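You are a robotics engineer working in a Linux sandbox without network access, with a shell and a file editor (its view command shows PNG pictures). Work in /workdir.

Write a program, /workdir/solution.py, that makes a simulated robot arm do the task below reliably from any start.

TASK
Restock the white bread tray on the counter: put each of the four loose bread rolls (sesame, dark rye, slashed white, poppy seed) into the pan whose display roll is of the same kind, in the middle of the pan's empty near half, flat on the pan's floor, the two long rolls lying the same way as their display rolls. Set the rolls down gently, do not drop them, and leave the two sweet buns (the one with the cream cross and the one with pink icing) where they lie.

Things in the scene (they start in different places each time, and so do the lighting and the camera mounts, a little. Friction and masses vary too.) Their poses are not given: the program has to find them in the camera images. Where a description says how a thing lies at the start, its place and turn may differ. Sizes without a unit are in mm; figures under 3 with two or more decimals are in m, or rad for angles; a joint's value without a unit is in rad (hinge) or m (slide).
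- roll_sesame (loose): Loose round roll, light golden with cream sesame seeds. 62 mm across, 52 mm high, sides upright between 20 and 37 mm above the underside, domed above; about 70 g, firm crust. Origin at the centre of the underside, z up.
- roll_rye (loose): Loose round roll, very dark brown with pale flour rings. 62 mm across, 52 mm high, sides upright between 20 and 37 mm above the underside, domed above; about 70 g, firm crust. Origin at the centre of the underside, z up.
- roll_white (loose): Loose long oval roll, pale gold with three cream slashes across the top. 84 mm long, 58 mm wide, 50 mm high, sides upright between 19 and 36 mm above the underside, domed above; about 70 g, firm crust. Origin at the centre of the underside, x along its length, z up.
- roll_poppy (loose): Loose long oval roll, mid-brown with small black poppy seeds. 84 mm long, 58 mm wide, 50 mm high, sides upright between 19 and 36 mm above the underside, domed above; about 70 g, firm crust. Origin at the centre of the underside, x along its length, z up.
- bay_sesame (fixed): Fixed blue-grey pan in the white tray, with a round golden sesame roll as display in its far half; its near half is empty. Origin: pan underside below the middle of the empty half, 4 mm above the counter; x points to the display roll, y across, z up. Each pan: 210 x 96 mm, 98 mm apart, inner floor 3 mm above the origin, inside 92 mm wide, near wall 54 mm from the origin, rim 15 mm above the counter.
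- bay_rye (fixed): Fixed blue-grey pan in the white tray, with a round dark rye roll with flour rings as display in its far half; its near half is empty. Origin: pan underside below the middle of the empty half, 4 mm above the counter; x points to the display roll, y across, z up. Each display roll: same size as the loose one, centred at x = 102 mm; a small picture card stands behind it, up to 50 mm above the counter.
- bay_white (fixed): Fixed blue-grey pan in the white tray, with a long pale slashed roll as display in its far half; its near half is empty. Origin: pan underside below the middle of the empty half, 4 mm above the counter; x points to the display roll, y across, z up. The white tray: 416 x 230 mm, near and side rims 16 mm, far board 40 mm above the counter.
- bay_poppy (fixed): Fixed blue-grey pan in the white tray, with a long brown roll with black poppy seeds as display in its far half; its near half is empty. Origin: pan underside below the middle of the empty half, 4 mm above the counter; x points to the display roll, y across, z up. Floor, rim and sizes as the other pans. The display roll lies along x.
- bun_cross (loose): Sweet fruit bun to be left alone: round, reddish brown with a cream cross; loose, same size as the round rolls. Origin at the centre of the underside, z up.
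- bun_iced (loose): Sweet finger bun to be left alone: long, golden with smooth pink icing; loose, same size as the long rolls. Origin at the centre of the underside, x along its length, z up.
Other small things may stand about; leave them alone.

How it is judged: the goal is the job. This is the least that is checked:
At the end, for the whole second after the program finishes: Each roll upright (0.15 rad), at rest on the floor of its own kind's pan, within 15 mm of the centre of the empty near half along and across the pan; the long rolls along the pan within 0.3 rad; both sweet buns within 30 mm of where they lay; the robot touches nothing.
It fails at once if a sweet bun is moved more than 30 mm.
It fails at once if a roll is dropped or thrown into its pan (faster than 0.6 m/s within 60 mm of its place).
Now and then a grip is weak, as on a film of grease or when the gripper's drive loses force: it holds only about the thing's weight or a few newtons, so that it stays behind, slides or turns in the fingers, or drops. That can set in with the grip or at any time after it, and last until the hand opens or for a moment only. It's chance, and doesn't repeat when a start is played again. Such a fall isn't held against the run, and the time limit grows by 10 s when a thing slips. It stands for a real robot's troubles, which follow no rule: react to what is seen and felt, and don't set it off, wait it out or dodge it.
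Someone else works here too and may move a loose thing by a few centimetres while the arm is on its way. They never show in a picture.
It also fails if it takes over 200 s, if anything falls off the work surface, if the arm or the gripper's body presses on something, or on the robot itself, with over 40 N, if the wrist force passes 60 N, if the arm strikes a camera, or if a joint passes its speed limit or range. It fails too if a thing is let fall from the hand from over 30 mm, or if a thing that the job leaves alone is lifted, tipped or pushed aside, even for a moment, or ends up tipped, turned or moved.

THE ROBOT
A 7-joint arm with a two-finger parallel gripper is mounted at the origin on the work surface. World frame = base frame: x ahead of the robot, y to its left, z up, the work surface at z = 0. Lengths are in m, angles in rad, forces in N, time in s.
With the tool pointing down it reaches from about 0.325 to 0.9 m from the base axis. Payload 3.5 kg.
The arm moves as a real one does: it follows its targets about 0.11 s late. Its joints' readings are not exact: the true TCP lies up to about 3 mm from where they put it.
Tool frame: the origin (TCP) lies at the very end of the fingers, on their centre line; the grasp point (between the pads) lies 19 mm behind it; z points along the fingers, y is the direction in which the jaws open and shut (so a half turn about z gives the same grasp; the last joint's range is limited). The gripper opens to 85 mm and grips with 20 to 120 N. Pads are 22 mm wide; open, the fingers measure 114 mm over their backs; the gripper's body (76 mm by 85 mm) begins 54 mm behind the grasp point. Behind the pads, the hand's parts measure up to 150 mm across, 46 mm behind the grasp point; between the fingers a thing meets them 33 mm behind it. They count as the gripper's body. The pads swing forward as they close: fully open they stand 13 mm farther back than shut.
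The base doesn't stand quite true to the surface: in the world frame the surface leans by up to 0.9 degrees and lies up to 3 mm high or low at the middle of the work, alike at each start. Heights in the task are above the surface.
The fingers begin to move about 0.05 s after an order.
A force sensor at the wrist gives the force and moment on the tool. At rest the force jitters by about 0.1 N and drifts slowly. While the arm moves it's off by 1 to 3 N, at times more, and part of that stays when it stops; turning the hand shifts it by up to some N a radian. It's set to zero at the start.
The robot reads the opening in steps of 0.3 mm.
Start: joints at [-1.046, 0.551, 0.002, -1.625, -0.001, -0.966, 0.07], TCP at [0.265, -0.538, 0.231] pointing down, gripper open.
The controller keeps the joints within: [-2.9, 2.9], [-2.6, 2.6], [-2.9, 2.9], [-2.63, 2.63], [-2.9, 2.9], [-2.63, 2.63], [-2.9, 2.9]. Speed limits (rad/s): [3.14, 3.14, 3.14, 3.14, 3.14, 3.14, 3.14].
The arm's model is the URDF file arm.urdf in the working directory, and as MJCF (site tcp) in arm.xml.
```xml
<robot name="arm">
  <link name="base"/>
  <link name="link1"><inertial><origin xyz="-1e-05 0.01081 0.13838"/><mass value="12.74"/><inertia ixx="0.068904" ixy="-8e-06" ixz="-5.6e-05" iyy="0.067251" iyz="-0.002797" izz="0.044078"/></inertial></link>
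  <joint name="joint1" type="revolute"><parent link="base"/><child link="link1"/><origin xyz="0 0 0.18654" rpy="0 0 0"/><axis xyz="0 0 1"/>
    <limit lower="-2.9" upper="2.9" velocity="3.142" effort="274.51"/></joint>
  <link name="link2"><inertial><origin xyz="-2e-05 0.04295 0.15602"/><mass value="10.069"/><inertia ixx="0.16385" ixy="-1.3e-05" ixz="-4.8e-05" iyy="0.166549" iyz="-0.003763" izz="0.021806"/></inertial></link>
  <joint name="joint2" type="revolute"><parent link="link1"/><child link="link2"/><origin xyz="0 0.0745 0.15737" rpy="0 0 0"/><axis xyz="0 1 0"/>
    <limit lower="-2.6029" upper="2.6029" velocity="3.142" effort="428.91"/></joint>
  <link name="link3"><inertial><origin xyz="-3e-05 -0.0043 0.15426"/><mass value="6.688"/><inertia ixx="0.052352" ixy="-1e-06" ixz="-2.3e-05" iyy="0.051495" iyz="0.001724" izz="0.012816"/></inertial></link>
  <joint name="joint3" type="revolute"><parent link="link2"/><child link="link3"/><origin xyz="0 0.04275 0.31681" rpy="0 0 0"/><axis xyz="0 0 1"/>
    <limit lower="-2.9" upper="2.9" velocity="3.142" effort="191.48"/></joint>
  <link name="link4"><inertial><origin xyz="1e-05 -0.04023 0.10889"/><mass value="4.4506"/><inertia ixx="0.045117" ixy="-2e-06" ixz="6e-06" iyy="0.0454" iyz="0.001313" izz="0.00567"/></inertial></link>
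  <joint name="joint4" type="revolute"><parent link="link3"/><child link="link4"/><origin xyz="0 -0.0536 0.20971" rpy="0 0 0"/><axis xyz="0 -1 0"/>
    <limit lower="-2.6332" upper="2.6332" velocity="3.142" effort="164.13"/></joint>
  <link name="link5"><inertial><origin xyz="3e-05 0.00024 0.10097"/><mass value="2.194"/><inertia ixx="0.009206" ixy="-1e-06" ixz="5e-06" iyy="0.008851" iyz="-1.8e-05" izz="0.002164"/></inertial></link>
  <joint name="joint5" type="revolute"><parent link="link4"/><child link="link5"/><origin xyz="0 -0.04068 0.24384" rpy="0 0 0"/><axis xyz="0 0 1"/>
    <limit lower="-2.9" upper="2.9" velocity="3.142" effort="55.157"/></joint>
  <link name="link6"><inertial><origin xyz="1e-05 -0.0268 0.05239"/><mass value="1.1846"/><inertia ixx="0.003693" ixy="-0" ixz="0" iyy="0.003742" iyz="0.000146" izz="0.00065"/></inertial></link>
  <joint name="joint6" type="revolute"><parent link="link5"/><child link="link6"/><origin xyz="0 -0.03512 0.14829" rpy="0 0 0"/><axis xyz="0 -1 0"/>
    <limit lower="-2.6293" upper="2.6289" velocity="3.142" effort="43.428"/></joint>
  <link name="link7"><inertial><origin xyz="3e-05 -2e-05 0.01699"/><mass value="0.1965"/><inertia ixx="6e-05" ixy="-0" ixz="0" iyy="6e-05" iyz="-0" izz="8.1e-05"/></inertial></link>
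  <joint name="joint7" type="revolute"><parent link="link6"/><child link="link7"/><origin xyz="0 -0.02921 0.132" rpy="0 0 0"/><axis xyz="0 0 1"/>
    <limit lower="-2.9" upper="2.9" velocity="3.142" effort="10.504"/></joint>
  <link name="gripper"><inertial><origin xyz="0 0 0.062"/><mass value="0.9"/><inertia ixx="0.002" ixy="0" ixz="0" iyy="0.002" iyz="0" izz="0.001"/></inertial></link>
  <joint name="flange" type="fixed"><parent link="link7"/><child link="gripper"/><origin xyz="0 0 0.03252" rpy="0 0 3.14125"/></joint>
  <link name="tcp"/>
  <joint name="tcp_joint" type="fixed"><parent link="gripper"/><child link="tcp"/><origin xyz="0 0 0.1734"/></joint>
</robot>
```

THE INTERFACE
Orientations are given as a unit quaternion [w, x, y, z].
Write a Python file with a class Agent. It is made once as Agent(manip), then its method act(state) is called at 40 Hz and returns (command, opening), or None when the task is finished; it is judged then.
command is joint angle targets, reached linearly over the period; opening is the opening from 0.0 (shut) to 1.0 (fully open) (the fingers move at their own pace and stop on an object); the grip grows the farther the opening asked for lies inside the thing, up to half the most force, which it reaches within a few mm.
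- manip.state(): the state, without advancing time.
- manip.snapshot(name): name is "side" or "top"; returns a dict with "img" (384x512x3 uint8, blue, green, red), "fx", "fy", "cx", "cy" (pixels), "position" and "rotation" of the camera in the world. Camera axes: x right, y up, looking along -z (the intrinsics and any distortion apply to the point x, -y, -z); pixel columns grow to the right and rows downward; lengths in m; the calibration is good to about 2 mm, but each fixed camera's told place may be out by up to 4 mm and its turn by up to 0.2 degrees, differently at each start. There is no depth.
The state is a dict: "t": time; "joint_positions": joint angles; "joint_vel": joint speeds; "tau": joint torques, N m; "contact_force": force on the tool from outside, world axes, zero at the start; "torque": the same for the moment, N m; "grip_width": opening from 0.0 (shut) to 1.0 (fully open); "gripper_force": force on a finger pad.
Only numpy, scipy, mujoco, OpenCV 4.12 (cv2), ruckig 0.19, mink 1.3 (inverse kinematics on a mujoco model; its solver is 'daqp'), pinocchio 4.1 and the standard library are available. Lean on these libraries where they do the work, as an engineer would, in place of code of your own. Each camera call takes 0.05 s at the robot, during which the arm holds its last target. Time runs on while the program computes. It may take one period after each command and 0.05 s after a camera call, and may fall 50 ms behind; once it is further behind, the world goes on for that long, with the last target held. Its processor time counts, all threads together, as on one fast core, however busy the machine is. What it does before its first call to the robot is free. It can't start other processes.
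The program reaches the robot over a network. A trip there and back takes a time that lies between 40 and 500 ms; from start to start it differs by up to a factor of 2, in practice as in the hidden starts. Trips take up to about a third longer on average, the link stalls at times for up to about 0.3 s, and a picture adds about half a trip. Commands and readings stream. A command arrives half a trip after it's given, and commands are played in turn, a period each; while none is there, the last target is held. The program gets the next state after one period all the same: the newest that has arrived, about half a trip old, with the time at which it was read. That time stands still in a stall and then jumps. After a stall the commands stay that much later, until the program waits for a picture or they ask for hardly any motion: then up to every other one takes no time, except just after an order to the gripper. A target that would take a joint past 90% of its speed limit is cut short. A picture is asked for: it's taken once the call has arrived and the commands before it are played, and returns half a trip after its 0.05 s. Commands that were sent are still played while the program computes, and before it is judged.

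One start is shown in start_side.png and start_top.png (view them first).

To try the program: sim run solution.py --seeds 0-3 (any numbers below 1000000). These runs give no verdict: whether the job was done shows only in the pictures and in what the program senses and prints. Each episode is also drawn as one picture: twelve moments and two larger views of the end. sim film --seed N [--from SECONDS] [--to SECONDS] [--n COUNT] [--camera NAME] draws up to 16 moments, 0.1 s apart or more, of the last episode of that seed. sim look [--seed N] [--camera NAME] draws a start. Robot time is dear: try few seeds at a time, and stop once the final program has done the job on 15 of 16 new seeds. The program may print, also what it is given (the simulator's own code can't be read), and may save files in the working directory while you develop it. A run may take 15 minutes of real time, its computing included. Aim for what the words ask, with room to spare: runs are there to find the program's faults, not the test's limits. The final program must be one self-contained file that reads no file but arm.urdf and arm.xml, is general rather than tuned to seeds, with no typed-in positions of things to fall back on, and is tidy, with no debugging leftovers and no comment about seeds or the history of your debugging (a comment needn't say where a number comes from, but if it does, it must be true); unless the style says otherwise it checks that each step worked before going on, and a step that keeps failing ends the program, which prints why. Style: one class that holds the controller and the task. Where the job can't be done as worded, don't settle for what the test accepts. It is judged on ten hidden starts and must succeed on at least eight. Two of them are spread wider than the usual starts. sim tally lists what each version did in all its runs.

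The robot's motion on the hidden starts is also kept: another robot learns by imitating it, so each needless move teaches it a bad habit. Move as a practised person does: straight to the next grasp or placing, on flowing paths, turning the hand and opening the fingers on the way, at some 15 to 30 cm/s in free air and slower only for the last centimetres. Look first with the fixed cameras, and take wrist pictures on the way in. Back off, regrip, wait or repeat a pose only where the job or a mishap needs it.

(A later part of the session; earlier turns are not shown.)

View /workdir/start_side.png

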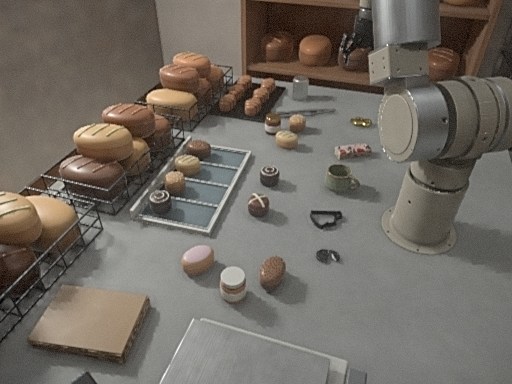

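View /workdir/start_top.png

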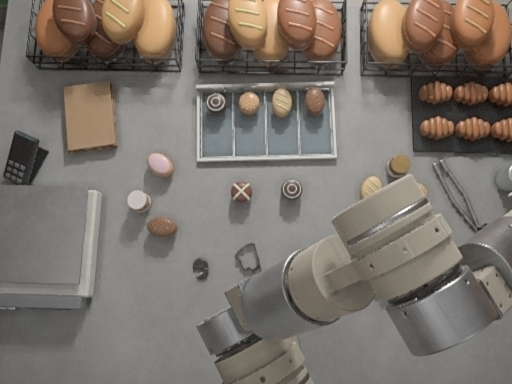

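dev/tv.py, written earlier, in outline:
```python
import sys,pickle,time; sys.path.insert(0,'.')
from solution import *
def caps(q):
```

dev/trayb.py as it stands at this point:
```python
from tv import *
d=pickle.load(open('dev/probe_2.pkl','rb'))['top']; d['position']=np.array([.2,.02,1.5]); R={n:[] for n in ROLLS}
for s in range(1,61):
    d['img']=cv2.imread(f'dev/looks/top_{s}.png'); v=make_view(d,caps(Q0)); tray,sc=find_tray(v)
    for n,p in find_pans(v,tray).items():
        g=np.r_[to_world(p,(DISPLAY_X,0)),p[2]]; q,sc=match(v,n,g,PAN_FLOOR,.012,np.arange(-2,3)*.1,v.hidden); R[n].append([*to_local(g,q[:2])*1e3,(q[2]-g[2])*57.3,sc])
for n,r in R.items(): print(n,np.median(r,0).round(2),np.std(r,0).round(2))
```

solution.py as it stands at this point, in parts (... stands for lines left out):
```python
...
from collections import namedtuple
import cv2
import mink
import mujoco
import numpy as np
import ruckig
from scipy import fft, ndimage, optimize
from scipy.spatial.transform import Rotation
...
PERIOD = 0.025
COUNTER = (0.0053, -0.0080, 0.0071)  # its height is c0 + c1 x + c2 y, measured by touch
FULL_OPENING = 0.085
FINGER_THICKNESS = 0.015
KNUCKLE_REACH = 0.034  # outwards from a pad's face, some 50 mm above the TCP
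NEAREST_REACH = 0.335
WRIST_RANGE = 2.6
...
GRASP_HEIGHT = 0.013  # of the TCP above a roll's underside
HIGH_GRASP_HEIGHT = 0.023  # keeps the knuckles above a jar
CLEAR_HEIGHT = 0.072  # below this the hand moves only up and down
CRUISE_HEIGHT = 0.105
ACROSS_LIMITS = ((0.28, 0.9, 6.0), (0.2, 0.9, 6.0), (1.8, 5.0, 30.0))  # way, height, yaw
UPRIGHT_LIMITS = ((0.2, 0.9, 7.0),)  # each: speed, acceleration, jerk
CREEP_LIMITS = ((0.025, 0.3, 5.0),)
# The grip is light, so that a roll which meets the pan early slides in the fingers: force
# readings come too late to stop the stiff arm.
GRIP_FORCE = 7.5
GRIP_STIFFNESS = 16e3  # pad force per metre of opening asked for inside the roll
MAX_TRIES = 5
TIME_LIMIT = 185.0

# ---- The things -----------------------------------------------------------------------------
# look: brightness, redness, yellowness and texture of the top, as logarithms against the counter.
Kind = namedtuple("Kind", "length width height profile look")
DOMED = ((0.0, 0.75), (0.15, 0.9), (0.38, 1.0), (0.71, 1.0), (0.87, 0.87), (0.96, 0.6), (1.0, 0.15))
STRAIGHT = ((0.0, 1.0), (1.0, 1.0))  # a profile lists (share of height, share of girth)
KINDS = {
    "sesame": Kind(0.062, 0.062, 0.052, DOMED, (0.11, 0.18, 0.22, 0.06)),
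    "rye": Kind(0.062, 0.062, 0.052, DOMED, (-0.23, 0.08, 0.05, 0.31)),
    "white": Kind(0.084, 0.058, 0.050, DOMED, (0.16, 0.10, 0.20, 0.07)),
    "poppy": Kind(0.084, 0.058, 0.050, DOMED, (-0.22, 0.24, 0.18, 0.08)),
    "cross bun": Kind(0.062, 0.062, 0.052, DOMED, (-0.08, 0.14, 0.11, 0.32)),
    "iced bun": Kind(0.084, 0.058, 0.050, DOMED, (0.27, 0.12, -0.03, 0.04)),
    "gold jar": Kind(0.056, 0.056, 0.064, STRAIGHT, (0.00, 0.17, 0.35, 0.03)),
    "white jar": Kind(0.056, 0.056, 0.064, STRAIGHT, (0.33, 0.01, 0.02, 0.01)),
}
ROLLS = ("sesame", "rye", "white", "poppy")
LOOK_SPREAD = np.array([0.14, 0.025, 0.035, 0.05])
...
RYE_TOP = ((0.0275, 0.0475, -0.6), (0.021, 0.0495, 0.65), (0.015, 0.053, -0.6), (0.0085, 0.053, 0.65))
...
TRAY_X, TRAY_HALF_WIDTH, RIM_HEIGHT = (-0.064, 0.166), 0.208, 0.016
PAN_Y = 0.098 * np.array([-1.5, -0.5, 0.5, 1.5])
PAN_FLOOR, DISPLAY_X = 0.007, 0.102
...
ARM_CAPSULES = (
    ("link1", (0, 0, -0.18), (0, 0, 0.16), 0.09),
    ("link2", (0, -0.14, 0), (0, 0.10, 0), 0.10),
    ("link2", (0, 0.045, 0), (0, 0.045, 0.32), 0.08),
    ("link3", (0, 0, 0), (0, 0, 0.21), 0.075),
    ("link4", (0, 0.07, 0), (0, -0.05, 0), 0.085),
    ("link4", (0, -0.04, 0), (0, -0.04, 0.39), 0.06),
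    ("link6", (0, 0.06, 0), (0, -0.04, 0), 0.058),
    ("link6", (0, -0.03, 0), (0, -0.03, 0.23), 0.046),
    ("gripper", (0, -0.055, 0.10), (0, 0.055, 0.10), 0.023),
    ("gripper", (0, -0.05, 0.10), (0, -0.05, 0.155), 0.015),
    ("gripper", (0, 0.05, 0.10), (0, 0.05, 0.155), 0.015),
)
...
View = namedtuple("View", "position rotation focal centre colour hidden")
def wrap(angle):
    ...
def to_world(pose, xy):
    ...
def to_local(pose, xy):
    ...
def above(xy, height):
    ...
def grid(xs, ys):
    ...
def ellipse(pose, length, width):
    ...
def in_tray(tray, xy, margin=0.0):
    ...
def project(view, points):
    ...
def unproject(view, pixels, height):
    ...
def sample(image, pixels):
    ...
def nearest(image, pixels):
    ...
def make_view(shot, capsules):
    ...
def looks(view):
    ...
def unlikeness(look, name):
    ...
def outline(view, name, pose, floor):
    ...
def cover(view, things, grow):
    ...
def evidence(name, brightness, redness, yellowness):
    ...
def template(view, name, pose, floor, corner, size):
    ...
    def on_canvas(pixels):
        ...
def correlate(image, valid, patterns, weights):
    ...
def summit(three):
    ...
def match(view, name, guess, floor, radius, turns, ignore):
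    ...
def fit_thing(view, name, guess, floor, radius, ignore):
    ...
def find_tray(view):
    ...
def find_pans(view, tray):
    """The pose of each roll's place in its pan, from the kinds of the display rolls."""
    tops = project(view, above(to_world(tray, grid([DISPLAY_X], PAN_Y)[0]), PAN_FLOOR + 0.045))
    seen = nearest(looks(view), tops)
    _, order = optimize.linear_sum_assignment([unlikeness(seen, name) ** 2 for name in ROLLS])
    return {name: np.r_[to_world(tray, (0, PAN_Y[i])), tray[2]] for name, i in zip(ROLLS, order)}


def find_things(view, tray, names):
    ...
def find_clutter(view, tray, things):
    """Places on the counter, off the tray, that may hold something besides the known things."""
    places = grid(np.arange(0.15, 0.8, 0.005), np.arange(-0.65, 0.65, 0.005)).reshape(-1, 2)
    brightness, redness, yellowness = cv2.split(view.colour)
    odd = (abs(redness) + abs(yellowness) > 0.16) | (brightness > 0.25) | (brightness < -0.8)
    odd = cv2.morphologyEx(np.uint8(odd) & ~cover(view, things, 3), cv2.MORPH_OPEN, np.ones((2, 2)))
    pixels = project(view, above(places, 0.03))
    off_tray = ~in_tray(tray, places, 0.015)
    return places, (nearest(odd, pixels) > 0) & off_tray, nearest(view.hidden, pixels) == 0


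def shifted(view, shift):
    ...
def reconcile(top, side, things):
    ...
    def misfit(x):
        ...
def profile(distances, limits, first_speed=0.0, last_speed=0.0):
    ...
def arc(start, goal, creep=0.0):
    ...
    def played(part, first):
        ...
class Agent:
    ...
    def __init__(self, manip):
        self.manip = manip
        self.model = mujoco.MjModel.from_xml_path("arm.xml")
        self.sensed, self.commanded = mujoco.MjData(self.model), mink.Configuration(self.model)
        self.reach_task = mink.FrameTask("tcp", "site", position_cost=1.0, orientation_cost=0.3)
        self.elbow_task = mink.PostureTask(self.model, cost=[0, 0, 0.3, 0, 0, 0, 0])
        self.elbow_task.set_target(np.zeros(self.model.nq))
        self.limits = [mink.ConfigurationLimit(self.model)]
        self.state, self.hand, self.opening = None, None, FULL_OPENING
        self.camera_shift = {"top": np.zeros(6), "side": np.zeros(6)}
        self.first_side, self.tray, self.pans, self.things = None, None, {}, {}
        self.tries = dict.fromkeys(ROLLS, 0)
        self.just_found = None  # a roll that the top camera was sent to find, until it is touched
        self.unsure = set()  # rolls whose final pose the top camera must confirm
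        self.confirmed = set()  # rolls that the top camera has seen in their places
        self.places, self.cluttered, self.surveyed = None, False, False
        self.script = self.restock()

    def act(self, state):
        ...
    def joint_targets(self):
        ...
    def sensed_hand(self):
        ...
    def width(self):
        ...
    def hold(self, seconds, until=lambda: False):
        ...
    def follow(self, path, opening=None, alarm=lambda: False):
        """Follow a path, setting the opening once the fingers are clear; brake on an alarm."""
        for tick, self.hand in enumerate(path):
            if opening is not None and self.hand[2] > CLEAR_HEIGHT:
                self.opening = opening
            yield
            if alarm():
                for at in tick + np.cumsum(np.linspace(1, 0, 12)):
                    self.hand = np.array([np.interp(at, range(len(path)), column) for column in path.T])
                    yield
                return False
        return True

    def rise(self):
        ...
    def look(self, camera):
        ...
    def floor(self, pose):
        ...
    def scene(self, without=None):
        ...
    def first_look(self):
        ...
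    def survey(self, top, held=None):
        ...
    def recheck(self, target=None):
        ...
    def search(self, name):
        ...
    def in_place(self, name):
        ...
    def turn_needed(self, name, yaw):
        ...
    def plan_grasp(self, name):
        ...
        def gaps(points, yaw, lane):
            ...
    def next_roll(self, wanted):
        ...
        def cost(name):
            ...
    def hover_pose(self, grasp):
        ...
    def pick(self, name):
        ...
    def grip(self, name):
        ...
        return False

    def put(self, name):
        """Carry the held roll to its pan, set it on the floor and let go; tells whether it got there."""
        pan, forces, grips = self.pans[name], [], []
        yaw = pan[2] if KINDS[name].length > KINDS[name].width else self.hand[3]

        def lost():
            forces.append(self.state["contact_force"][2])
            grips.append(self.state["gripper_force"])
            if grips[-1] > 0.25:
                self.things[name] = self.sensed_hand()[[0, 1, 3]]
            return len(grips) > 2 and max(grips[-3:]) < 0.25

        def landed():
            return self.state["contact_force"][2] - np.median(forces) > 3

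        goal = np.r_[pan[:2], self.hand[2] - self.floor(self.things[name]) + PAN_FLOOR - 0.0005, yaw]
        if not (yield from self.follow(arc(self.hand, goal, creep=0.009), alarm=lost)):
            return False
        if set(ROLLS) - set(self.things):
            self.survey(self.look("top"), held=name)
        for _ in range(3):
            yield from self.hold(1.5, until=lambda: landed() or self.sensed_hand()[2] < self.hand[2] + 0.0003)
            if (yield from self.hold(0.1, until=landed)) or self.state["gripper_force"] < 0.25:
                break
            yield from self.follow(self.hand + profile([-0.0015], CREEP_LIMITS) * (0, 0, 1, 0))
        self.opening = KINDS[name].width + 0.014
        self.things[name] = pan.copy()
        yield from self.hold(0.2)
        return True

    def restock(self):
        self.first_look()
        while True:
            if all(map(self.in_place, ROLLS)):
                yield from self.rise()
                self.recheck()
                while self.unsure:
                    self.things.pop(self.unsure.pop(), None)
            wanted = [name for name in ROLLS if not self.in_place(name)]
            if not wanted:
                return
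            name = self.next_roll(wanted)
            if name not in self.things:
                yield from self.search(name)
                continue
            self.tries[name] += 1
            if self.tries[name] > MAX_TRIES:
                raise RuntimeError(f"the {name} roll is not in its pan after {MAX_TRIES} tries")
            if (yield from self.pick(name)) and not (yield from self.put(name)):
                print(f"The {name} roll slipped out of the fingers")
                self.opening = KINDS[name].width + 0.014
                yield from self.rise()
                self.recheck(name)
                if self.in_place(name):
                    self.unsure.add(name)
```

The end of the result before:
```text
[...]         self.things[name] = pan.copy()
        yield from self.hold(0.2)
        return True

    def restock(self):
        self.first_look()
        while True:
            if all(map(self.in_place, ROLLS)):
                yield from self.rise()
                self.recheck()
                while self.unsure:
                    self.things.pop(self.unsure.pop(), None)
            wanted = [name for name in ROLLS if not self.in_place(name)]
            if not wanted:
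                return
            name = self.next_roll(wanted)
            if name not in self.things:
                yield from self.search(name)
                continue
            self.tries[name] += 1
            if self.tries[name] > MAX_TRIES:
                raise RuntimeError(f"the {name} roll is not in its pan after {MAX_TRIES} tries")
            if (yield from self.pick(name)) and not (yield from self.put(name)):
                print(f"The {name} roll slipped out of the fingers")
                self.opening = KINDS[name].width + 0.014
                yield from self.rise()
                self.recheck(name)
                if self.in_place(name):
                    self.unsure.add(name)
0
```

```bash
cd /workdir; python - <<'E'
s=open('solution.py').read()
def rep(a,b,n=1):
    global s
    assert s.count(a)==n,(s.count(a),a); s=s.replace(a,b)
rep("MAX_TRIES = 5","EMPTY_FORCE = 0.15  # a pad force below this cannot be holding a roll\nRELEASE_PLAY = 0.014\nMAX_TRIES = 5")
rep("grips[-1] > 0.25","grips[-1] > EMPTY_FORCE"); rep("max(grips[-3:]) < 0.25","max(grips[-3:]) < EMPTY_FORCE"); rep('["gripper_force"] < 0.25','["gripper_force"] < EMPTY_FORCE')
rep("KINDS[name].width + 0.014","KINDS[name].width + RELEASE_PLAY",2)
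rep('''        for tick, self.hand in enumerate(path):
''','''        for tick, pose in enumerate(path):
            self.hand = pose
''')
rep('''    _, order = optimize.linear_sum_assignment([unlikeness(seen, name) ** 2 for name in ROLLS])
''','''    misfits = np.array([unlikeness(seen, name) for name in ROLLS])
    kinds, order = optimize.linear_sum_assignment(misfits ** 2)
    if misfits[kinds, order].mean() > 5:
        raise RuntimeError("the display rolls cannot be told apart")
''')
rep('''            if not wanted:
                return
''','''            if not wanted:
                print("All four rolls are in their pans")
                return
''')
rep('''        def lost():
''','''        def lost():
            """Notes the forces and where the roll was last felt."""
''')
rep('''        self.places, self.cluttered, self.surveyed = None, False, False
''','''        self.places, self.cluttered, self.surveyed = None, False, False  # a map of the counter
''')
rep('''    """Places on the counter, off the tray, that may hold something besides the known things."""''','''    """A grid of places, which of them hold something unknown, and which of them are in view."""''')
rep('''    def restock(self):
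''','''    def restock(self):
        """The whole job: look, then pick and put until every roll has been seen in its place."""
''')
open('solution.py','w').write(s)
E
cat > dev/chk.py <<'E'
from tv import *
d=pickle.load(open('dev/probe_2.pkl','rb'))['top']; d['position']=np.array([.2,.02,1.5]); M=[];G=[]
import itertools
for s in range(1,91):
    d['img']=cv2.imread(f'dev/looks/top_{s}.png'); v=make_view(d,caps(Q0)); tray,sc=find_tray(v)
    seen=nearest(looks(v),project(v,above(to_world(tray,grid([DISPLAY_X],PAN_Y)[0]),PAN_FLOOR+.045))); m=np.array([unlikeness(seen,n) for n in ROLLS])
    c=sorted(((m[range(4),p]**2).sum(),m[range(4),p].mean()) for p in itertools.permutations(range(4))); M.append([c[0][1],c[1][0]-c[0][0]])
    a=Agent(None); a.tray=tray; a.pans=find_pans(v,tray); a.survey(v); a.surveyed[:]=True
    for n in ROLLS:
        if n in a.things: g,o,gap=a.plan_grasp(n); G.append((round(gap*1e3),s,n,round(g[2]*1e3),round(o*1e3)))
print(np.max(M,0)[0],np.min(M,0)[1]); print(sorted(G)[:12],len(G),sum(g[3]>13 for g in G))
for z in(.013,.105,.16):
    a=Agent(None); a.commanded.update(np.array([0,.551,.002,-1.625,0,-.966,.07])); e=[]
    for r in np.r_[np.arange(.6,.82,.007),np.arange(.82,.28,-.007)]:
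        a.hand=np.array([r,0,z,0]); a.state={'joint_positions':a.joint_targets()}; e.append(np.linalg.norm((a.sensed_hand()-a.hand)[:3]))
    print(z,max(e[2:]))
E
python dev/chk.py; sim run solution.py --seeds 1001-1004
```

```text
1.7703526263140081 14.773040284915844
[(21, 25, 'poppy', 13, 85), (30, 7, 'poppy', 23, 85), (32, 62, 'white', 23, 81), (34, 41, 'white', 23, 79), (34, 51, 'white', 13, 85), (35, 13, 'rye', 13, 85), (35, 50, 'sesame', 13, 85), (35, 70, 'white', 13, 85), (36, 19, 'sesame', 13, 85), (38, 23, 'rye', 13, 85), (38, 23, 'sesame', 13, 85), (38, 29, 'rye', 13, 85)] 267 15
0.013 1.2252347043716116e-06
0.105 3.816295269439204e-08
0.16 4.8843748825656e-08
seed 1001: ran (36.76 s, 0.18 s of it while the program computed)
  peaks (forces smoothed over 0.04 s; joint_speed as a share of its limit): {'wrist_N': 11.31, 'joint_speed': 0.48}; upsets: ['roll_sesame was moved 31 mm at 3.0 s']
  printed:
    All four rolls are in their pans
seed 1002: ran (34.39 s, 0.32 s of it while the program computed)
  peaks (forces smoothed over 0.04 s; joint_speed as a share of its limit): {'wrist_N': 10.47, 'joint_speed': 0.62}
  printed:
    All four rolls are in their pans
seed 1003: ran (34.36 s, 0.23 s of it while the program computed)
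  peaks (forces smoothed over 0.04 s; joint_speed as a share of its limit): {'wrist_N': 9.65, 'joint_speed': 0.57}; upsets: ['roll_sesame was moved 34 mm at 15.7 s']
  printed:
    All four rolls are in their pans
seed 1004: ran (37.01 s, 0.13 s of it while the program computed)
  peaks (forces smoothed over 0.04 s; joint_speed as a share of its limit): {'wrist_N': 12.43, 'joint_speed': 0.41}; upsets: ['roll_sesame was moved 32 mm at 3.2 s']
  printed:
    All four rolls are in their pans
seed 1001 drawn, picture: /workdir/pics/film_29_1001.png
seed 1002 drawn, picture: /workdir/pics/film_29_1002.png
seed 1003 drawn, picture: /workdir/pics/film_29_1003.png
seed 1004 drawn, picture: /workdir/pics/film_29_1004.png
4 run
```

```bash
cd /workdir; cat > dev/ends.py <<'E'
import cv2,sys,numpy as np,glob
o=[]
for s in sys.argv[1:]:
    im=cv2.imread(sorted(glob.glob(f'pics/film_*_{s}.png'))[-1])
    a=np.hstack([im[745:985,130:490],im[785:1025,700:1020]]); a=cv2.resize(a,None,fx=1.45,fy=1.45,interpolation=cv2.INTER_CUBIC); cv2.putText(a,s,(5,22),0,.8,(0,255,255),2); o.append(a)
cv2.imwrite('dev/z.png',np.vstack([np.hstack(o[i:i+2]) for i in range(0,len(o),2)]))
E
sim run solution.py --seeds 1005-1008; python dev/ends.py $(seq 1001 1008)
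```

View /workdir/dev/z.png

```text
seed 1005: ran (34.22 s, 0.28 s of it while the program computed)
  peaks (forces smoothed over 0.04 s; joint_speed as a share of its limit): {'wrist_N': 10.41, 'joint_speed': 0.23}
  printed:
    All four rolls are in their pans
seed 1006: ran (36.52 s, 0.17 s of it while the program computed)
  peaks (forces smoothed over 0.04 s; joint_speed as a share of its limit): {'wrist_N': 11.14, 'joint_speed': 0.69}; upsets: ['roll_sesame was moved 27 mm at 12.1 s']
  printed:
    All four rolls are in their pans
seed 1007: ran (32.05 s, 0.28 s of it while the program computed)
  peaks (forces smoothed over 0.04 s; joint_speed as a share of its limit): {'wrist_N': 10.21, 'joint_speed': 0.3}; upsets: ['roll_sesame was moved 19 mm at 3.4 s']
  printed:
    All four rolls are in their pans
seed 1008: ran (33.37 s, 0.16 s of it while the program computed)
  peaks (forces smoothed over 0.04 s; joint_speed as a share of its limit): {'wrist_N': 8.88, 'joint_speed': 0.21}; upsets: ['roll_sesame was moved 19 mm at 2.6 s']
  printed:
    All four rolls are in their pans
seed 1005 drawn, picture: /workdir/pics/film_33_1005.png
seed 1006 drawn, picture: /workdir/pics/film_33_1006.png
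seed 1007 drawn, picture: /workdir/pics/film_33_1007.png
seed 1008 drawn, picture: /workdir/pics/film_33_1008.png
4 run
```

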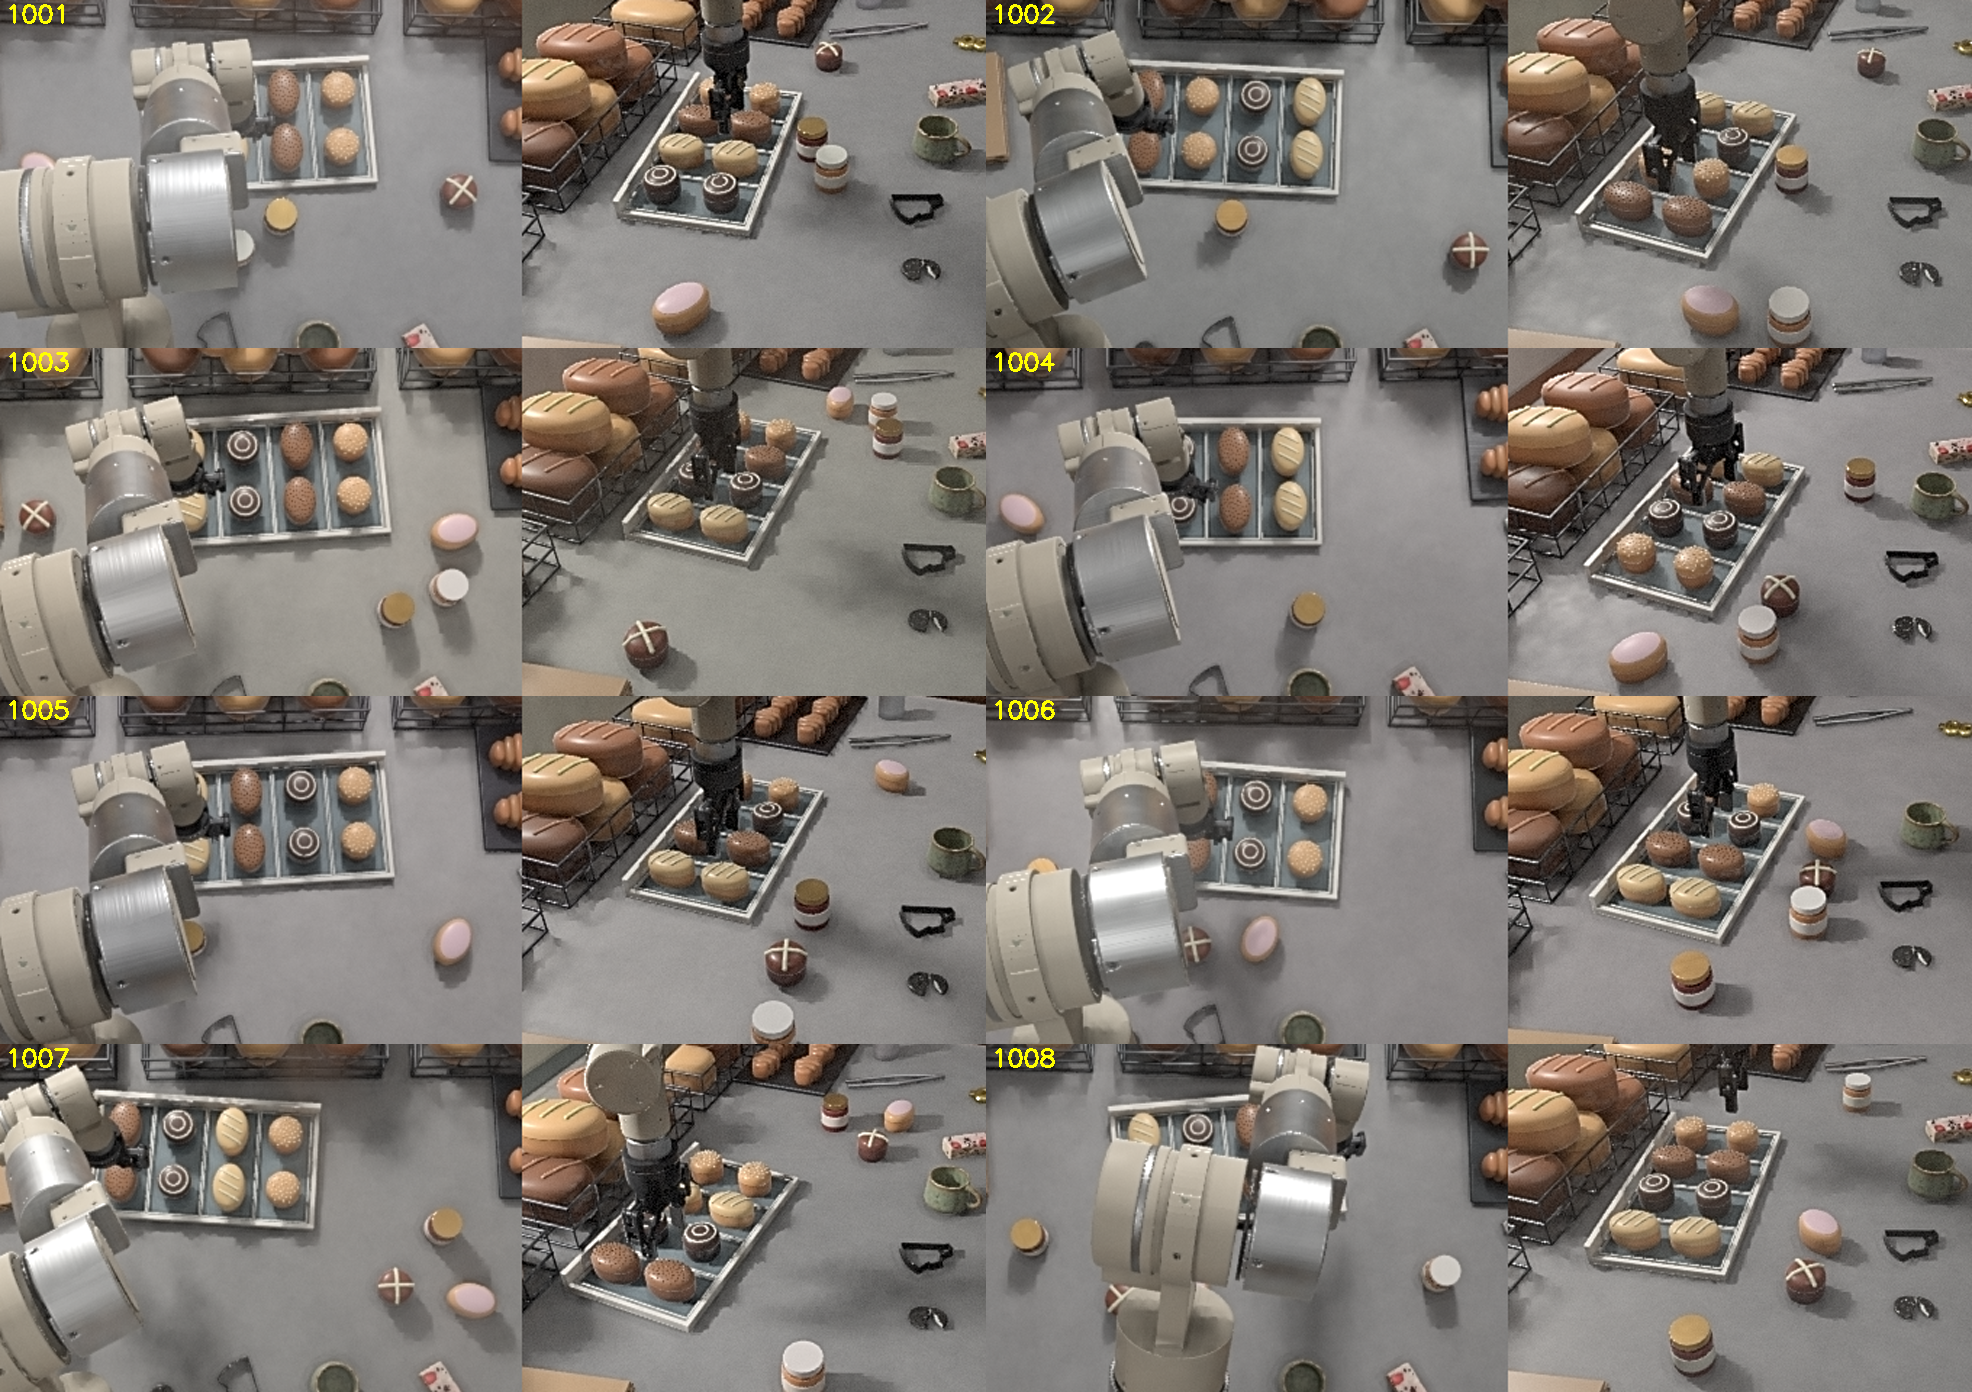

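```bash
cd /workdir; sim run solution.py --seeds 1009-1012; sim run solution.py --seeds 1013-1016; python dev/ends.py $(seq 1009 1016)
```

View /workdir/dev/z.png

```text
seed 1009: ran (35.4 s, 0.18 s of it while the program computed)
  peaks (forces smoothed over 0.04 s; joint_speed as a share of its limit): {'wrist_N': 9.81, 'joint_speed': 0.27}; upsets: ['roll_sesame was moved 32 mm at 3.1 s']
  printed:
    All four rolls are in their pans
seed 1010: ran (35.89 s, 0.33 s of it while the program computed)
  peaks (forces smoothed over 0.04 s; joint_speed as a share of its limit): {'wrist_N': 13.82, 'joint_speed': 0.41}
  printed:
    All four rolls are in their pans
seed 1011: ran (36.88 s, 0.35 s of it while the program computed)
  peaks (forces smoothed over 0.04 s; joint_speed as a share of its limit): {'wrist_N': 10.27, 'joint_speed': 0.26}; upsets: ['roll_sesame was moved 32 mm at 2.5 s']
  printed:
    All four rolls are in their pans
seed 1012: ran (33.02 s, 0.17 s of it while the program computed)
  peaks (forces smoothed over 0.04 s; joint_speed as a share of its limit): {'wrist_N': 9.99, 'joint_speed': 0.68}
  printed:
    All four rolls are in their pans
seed 1009 drawn, picture: /workdir/pics/film_37_1009.png
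seed 1010 drawn, picture: /workdir/pics/film_37_1010.png
seed 1011 drawn, picture: /workdir/pics/film_37_1011.png
seed 1012 drawn, picture: /workdir/pics/film_37_1012.png
4 run
seed 1013: ran (34.88 s, 0.27 s of it while the program computed)
  peaks (forces smoothed over 0.04 s; joint_speed as a share of its limit): {'wrist_N': 13.07, 'joint_speed': 0.65}; upsets: ['roll_sesame was moved 30 mm at 2.7 s']
  printed:
    All four rolls are in their pans
seed 1014: ran (33.12 s, 0.2 s of it while the program computed)
  peaks (forces smoothed over 0.04 s; joint_speed as a share of its limit): {'wrist_N': 11.52, 'joint_speed': 0.62}
  printed:
    All four rolls are in their pans
seed 1015: ran (33.93 s, 0.21 s of it while the program computed)
  peaks (forces smoothed over 0.04 s; joint_speed as a share of its limit): {'wrist_N': 12.2, 'joint_speed': 0.41}; upsets: ['roll_sesame was moved 29 mm at 7.0 s']
  printed:
    All four rolls are in their pans
seed 1016: ran (35.93 s, 0.31 s of it while the program computed)
  peaks (forces smoothed over 0.04 s; joint_speed as a share of its limit): {'wrist_N': 11.33, 'joint_speed': 0.27}; upsets: ['roll_sesame was moved 24 mm at 10.9 s']
  printed:
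    All four rolls are in their pans
seed 1013 drawn, picture: /workdir/pics/film_41_1013.png
seed 1014 drawn, picture: /workdir/pics/film_41_1014.png
seed 1015 drawn, picture: /workdir/pics/film_41_1015.png
seed 1016 drawn, picture: /workdir/pics/film_41_1016.png
4 run
```

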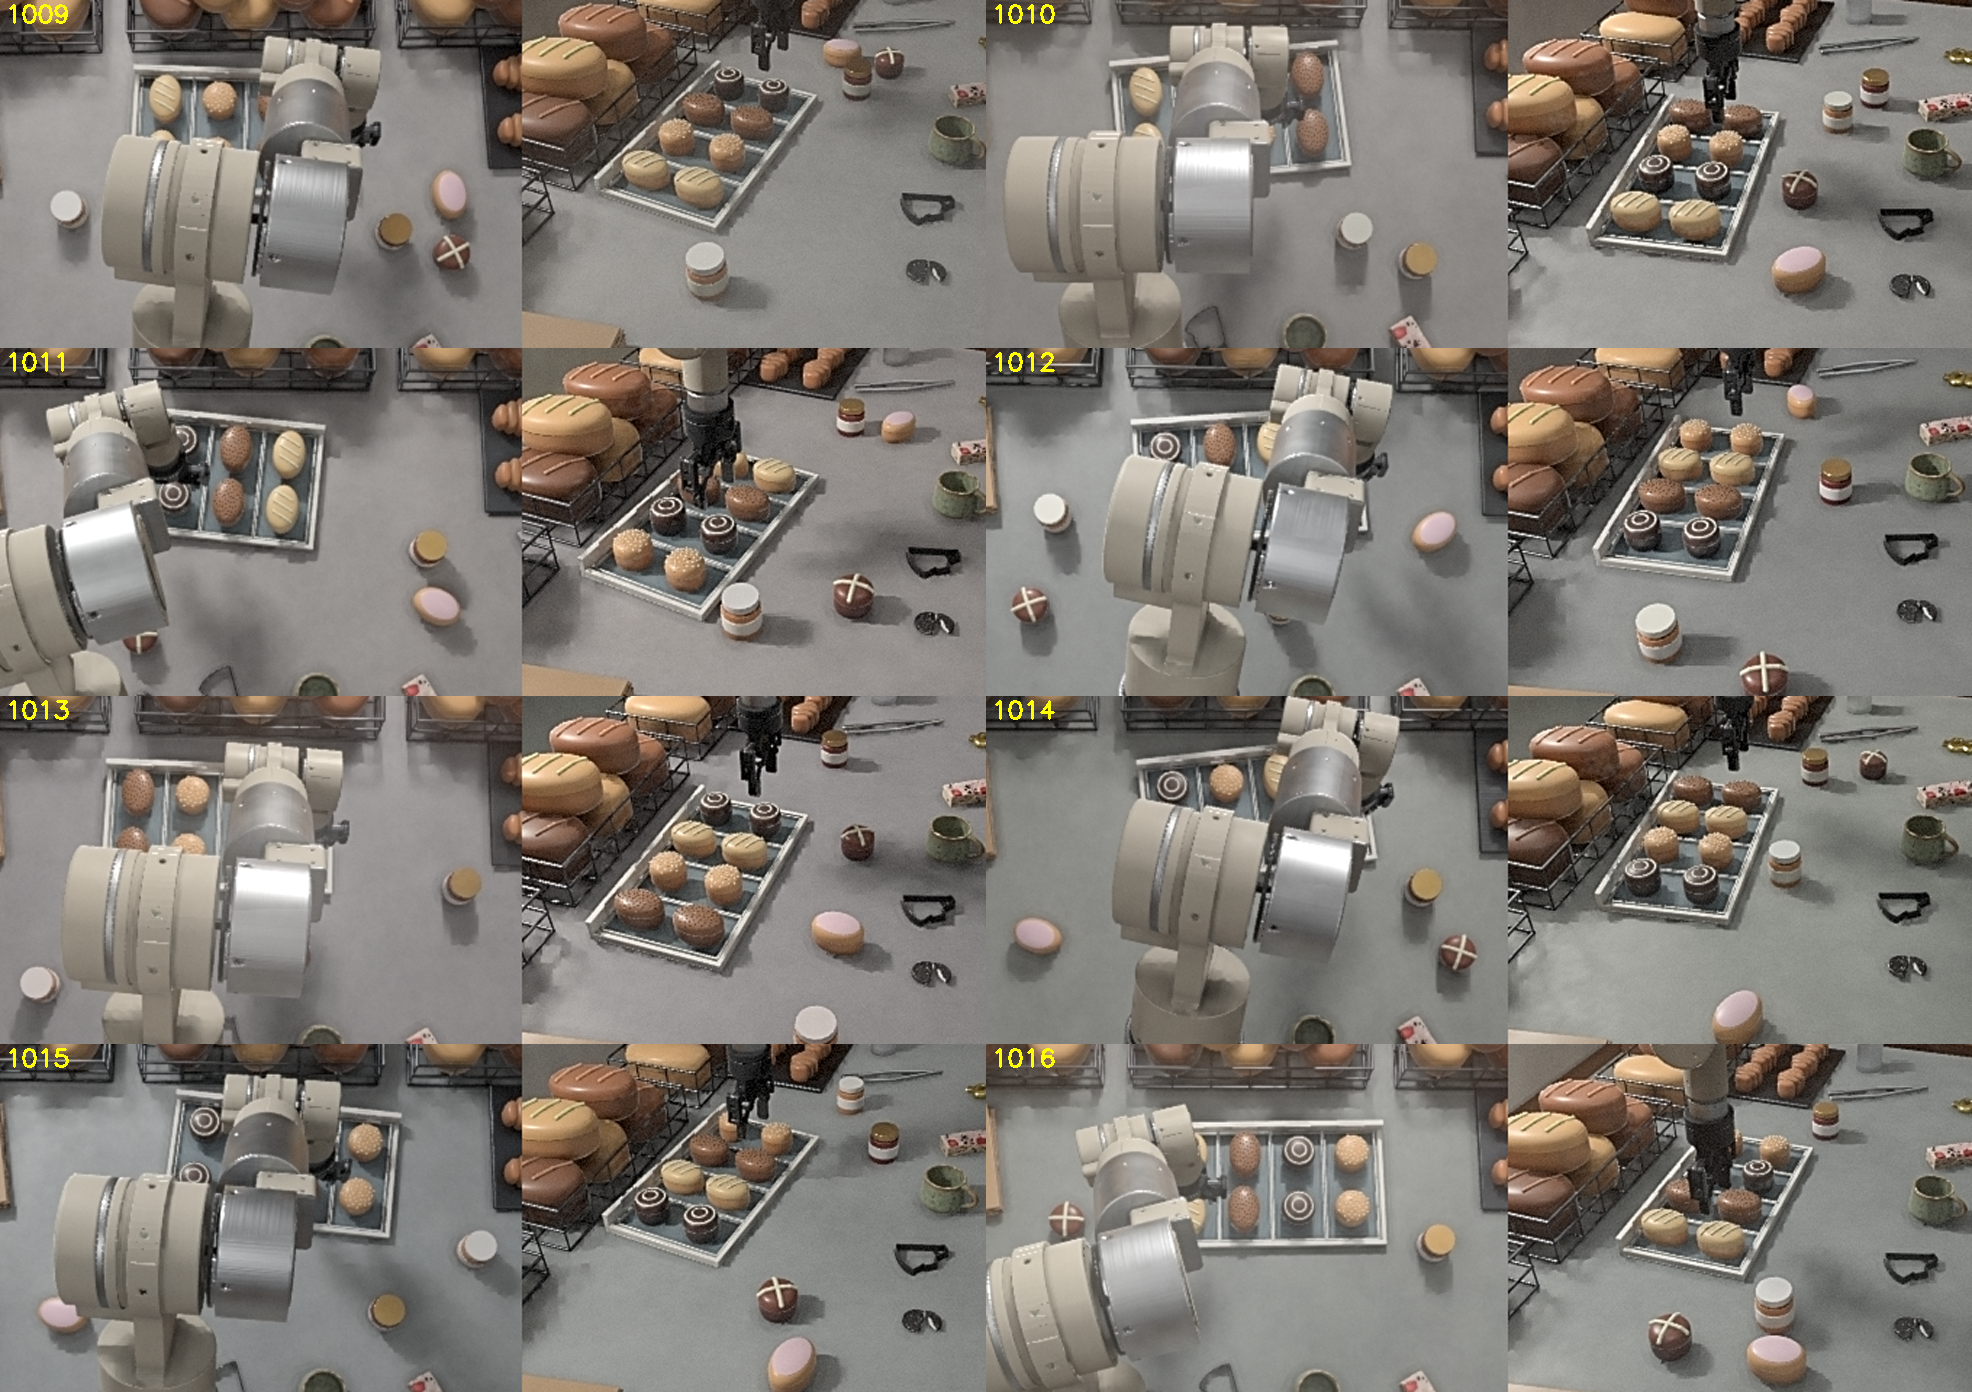

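```bash
cd /workdir; sim tally; grep -n -i -E "seed|debug|open\(|print\(" solution.py; wc -l solution.py
```

```text
version 1, dev/probe.py: 3 runs, on seeds 1-3; peak wrist force 1 N, highest fall 0 mm, largest shift of a thing to be left alone 0 mm
version 2, dev/probe2.py: 1 runs, on seeds 3; peak wrist force 65 N, highest fall 0 mm, largest shift of a thing to be left alone 0 mm
version 3, dev/probe2.py: 1 runs, on seeds 3; peak wrist force 60 N, highest fall 0 mm, largest shift of a thing to be left alone 0 mm
version 4, dev/probe2.py: 1 runs, on seeds 3; peak wrist force 54 N, highest fall 0 mm, largest shift of a thing to be left alone 0 mm
version 5, dev/dbg.py: 2 runs, on seeds 1-2; peak wrist force 0 N, highest fall 0 mm, largest shift of a thing to be left alone 0 mm
version 6, dev/dbg.py: 2 runs, on seeds 1-2; peak wrist force 15 N, highest fall 0 mm, largest shift of a thing to be left alone 0 mm
version 7, dev/dbg.py: 5 runs, on seeds 4-8; peak wrist force 60 N, highest fall 0 mm, largest shift of a thing to be left alone 6 mm
version 8, dev/dbg.py: 6 runs, on seeds 7,13-17; peak wrist force 13 N, highest fall 0 mm, largest shift of a thing to be left alone 0 mm
version 9, dev/inj.py: 2 runs, on seeds 18-19; peak wrist force 47 N, highest fall 32 mm, largest shift of a thing to be left alone 0 mm
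version 10, dev/inj.py: 2 runs, on seeds 19-20; peak wrist force 50 N, highest fall 68 mm, largest shift of a thing to be left alone 0 mm
version 11, solution.py as it stands: 16 runs, on seeds 1001-1016; peak wrist force 14 N, highest fall 0 mm, largest shift of a thing to be left alone 0 mm
470:            print(f"Giving up: {reason}")
739:                print("All four rolls are in their pans")
749:                print(f"The {name} roll slipped out of the fingers")
754 solution.py
```

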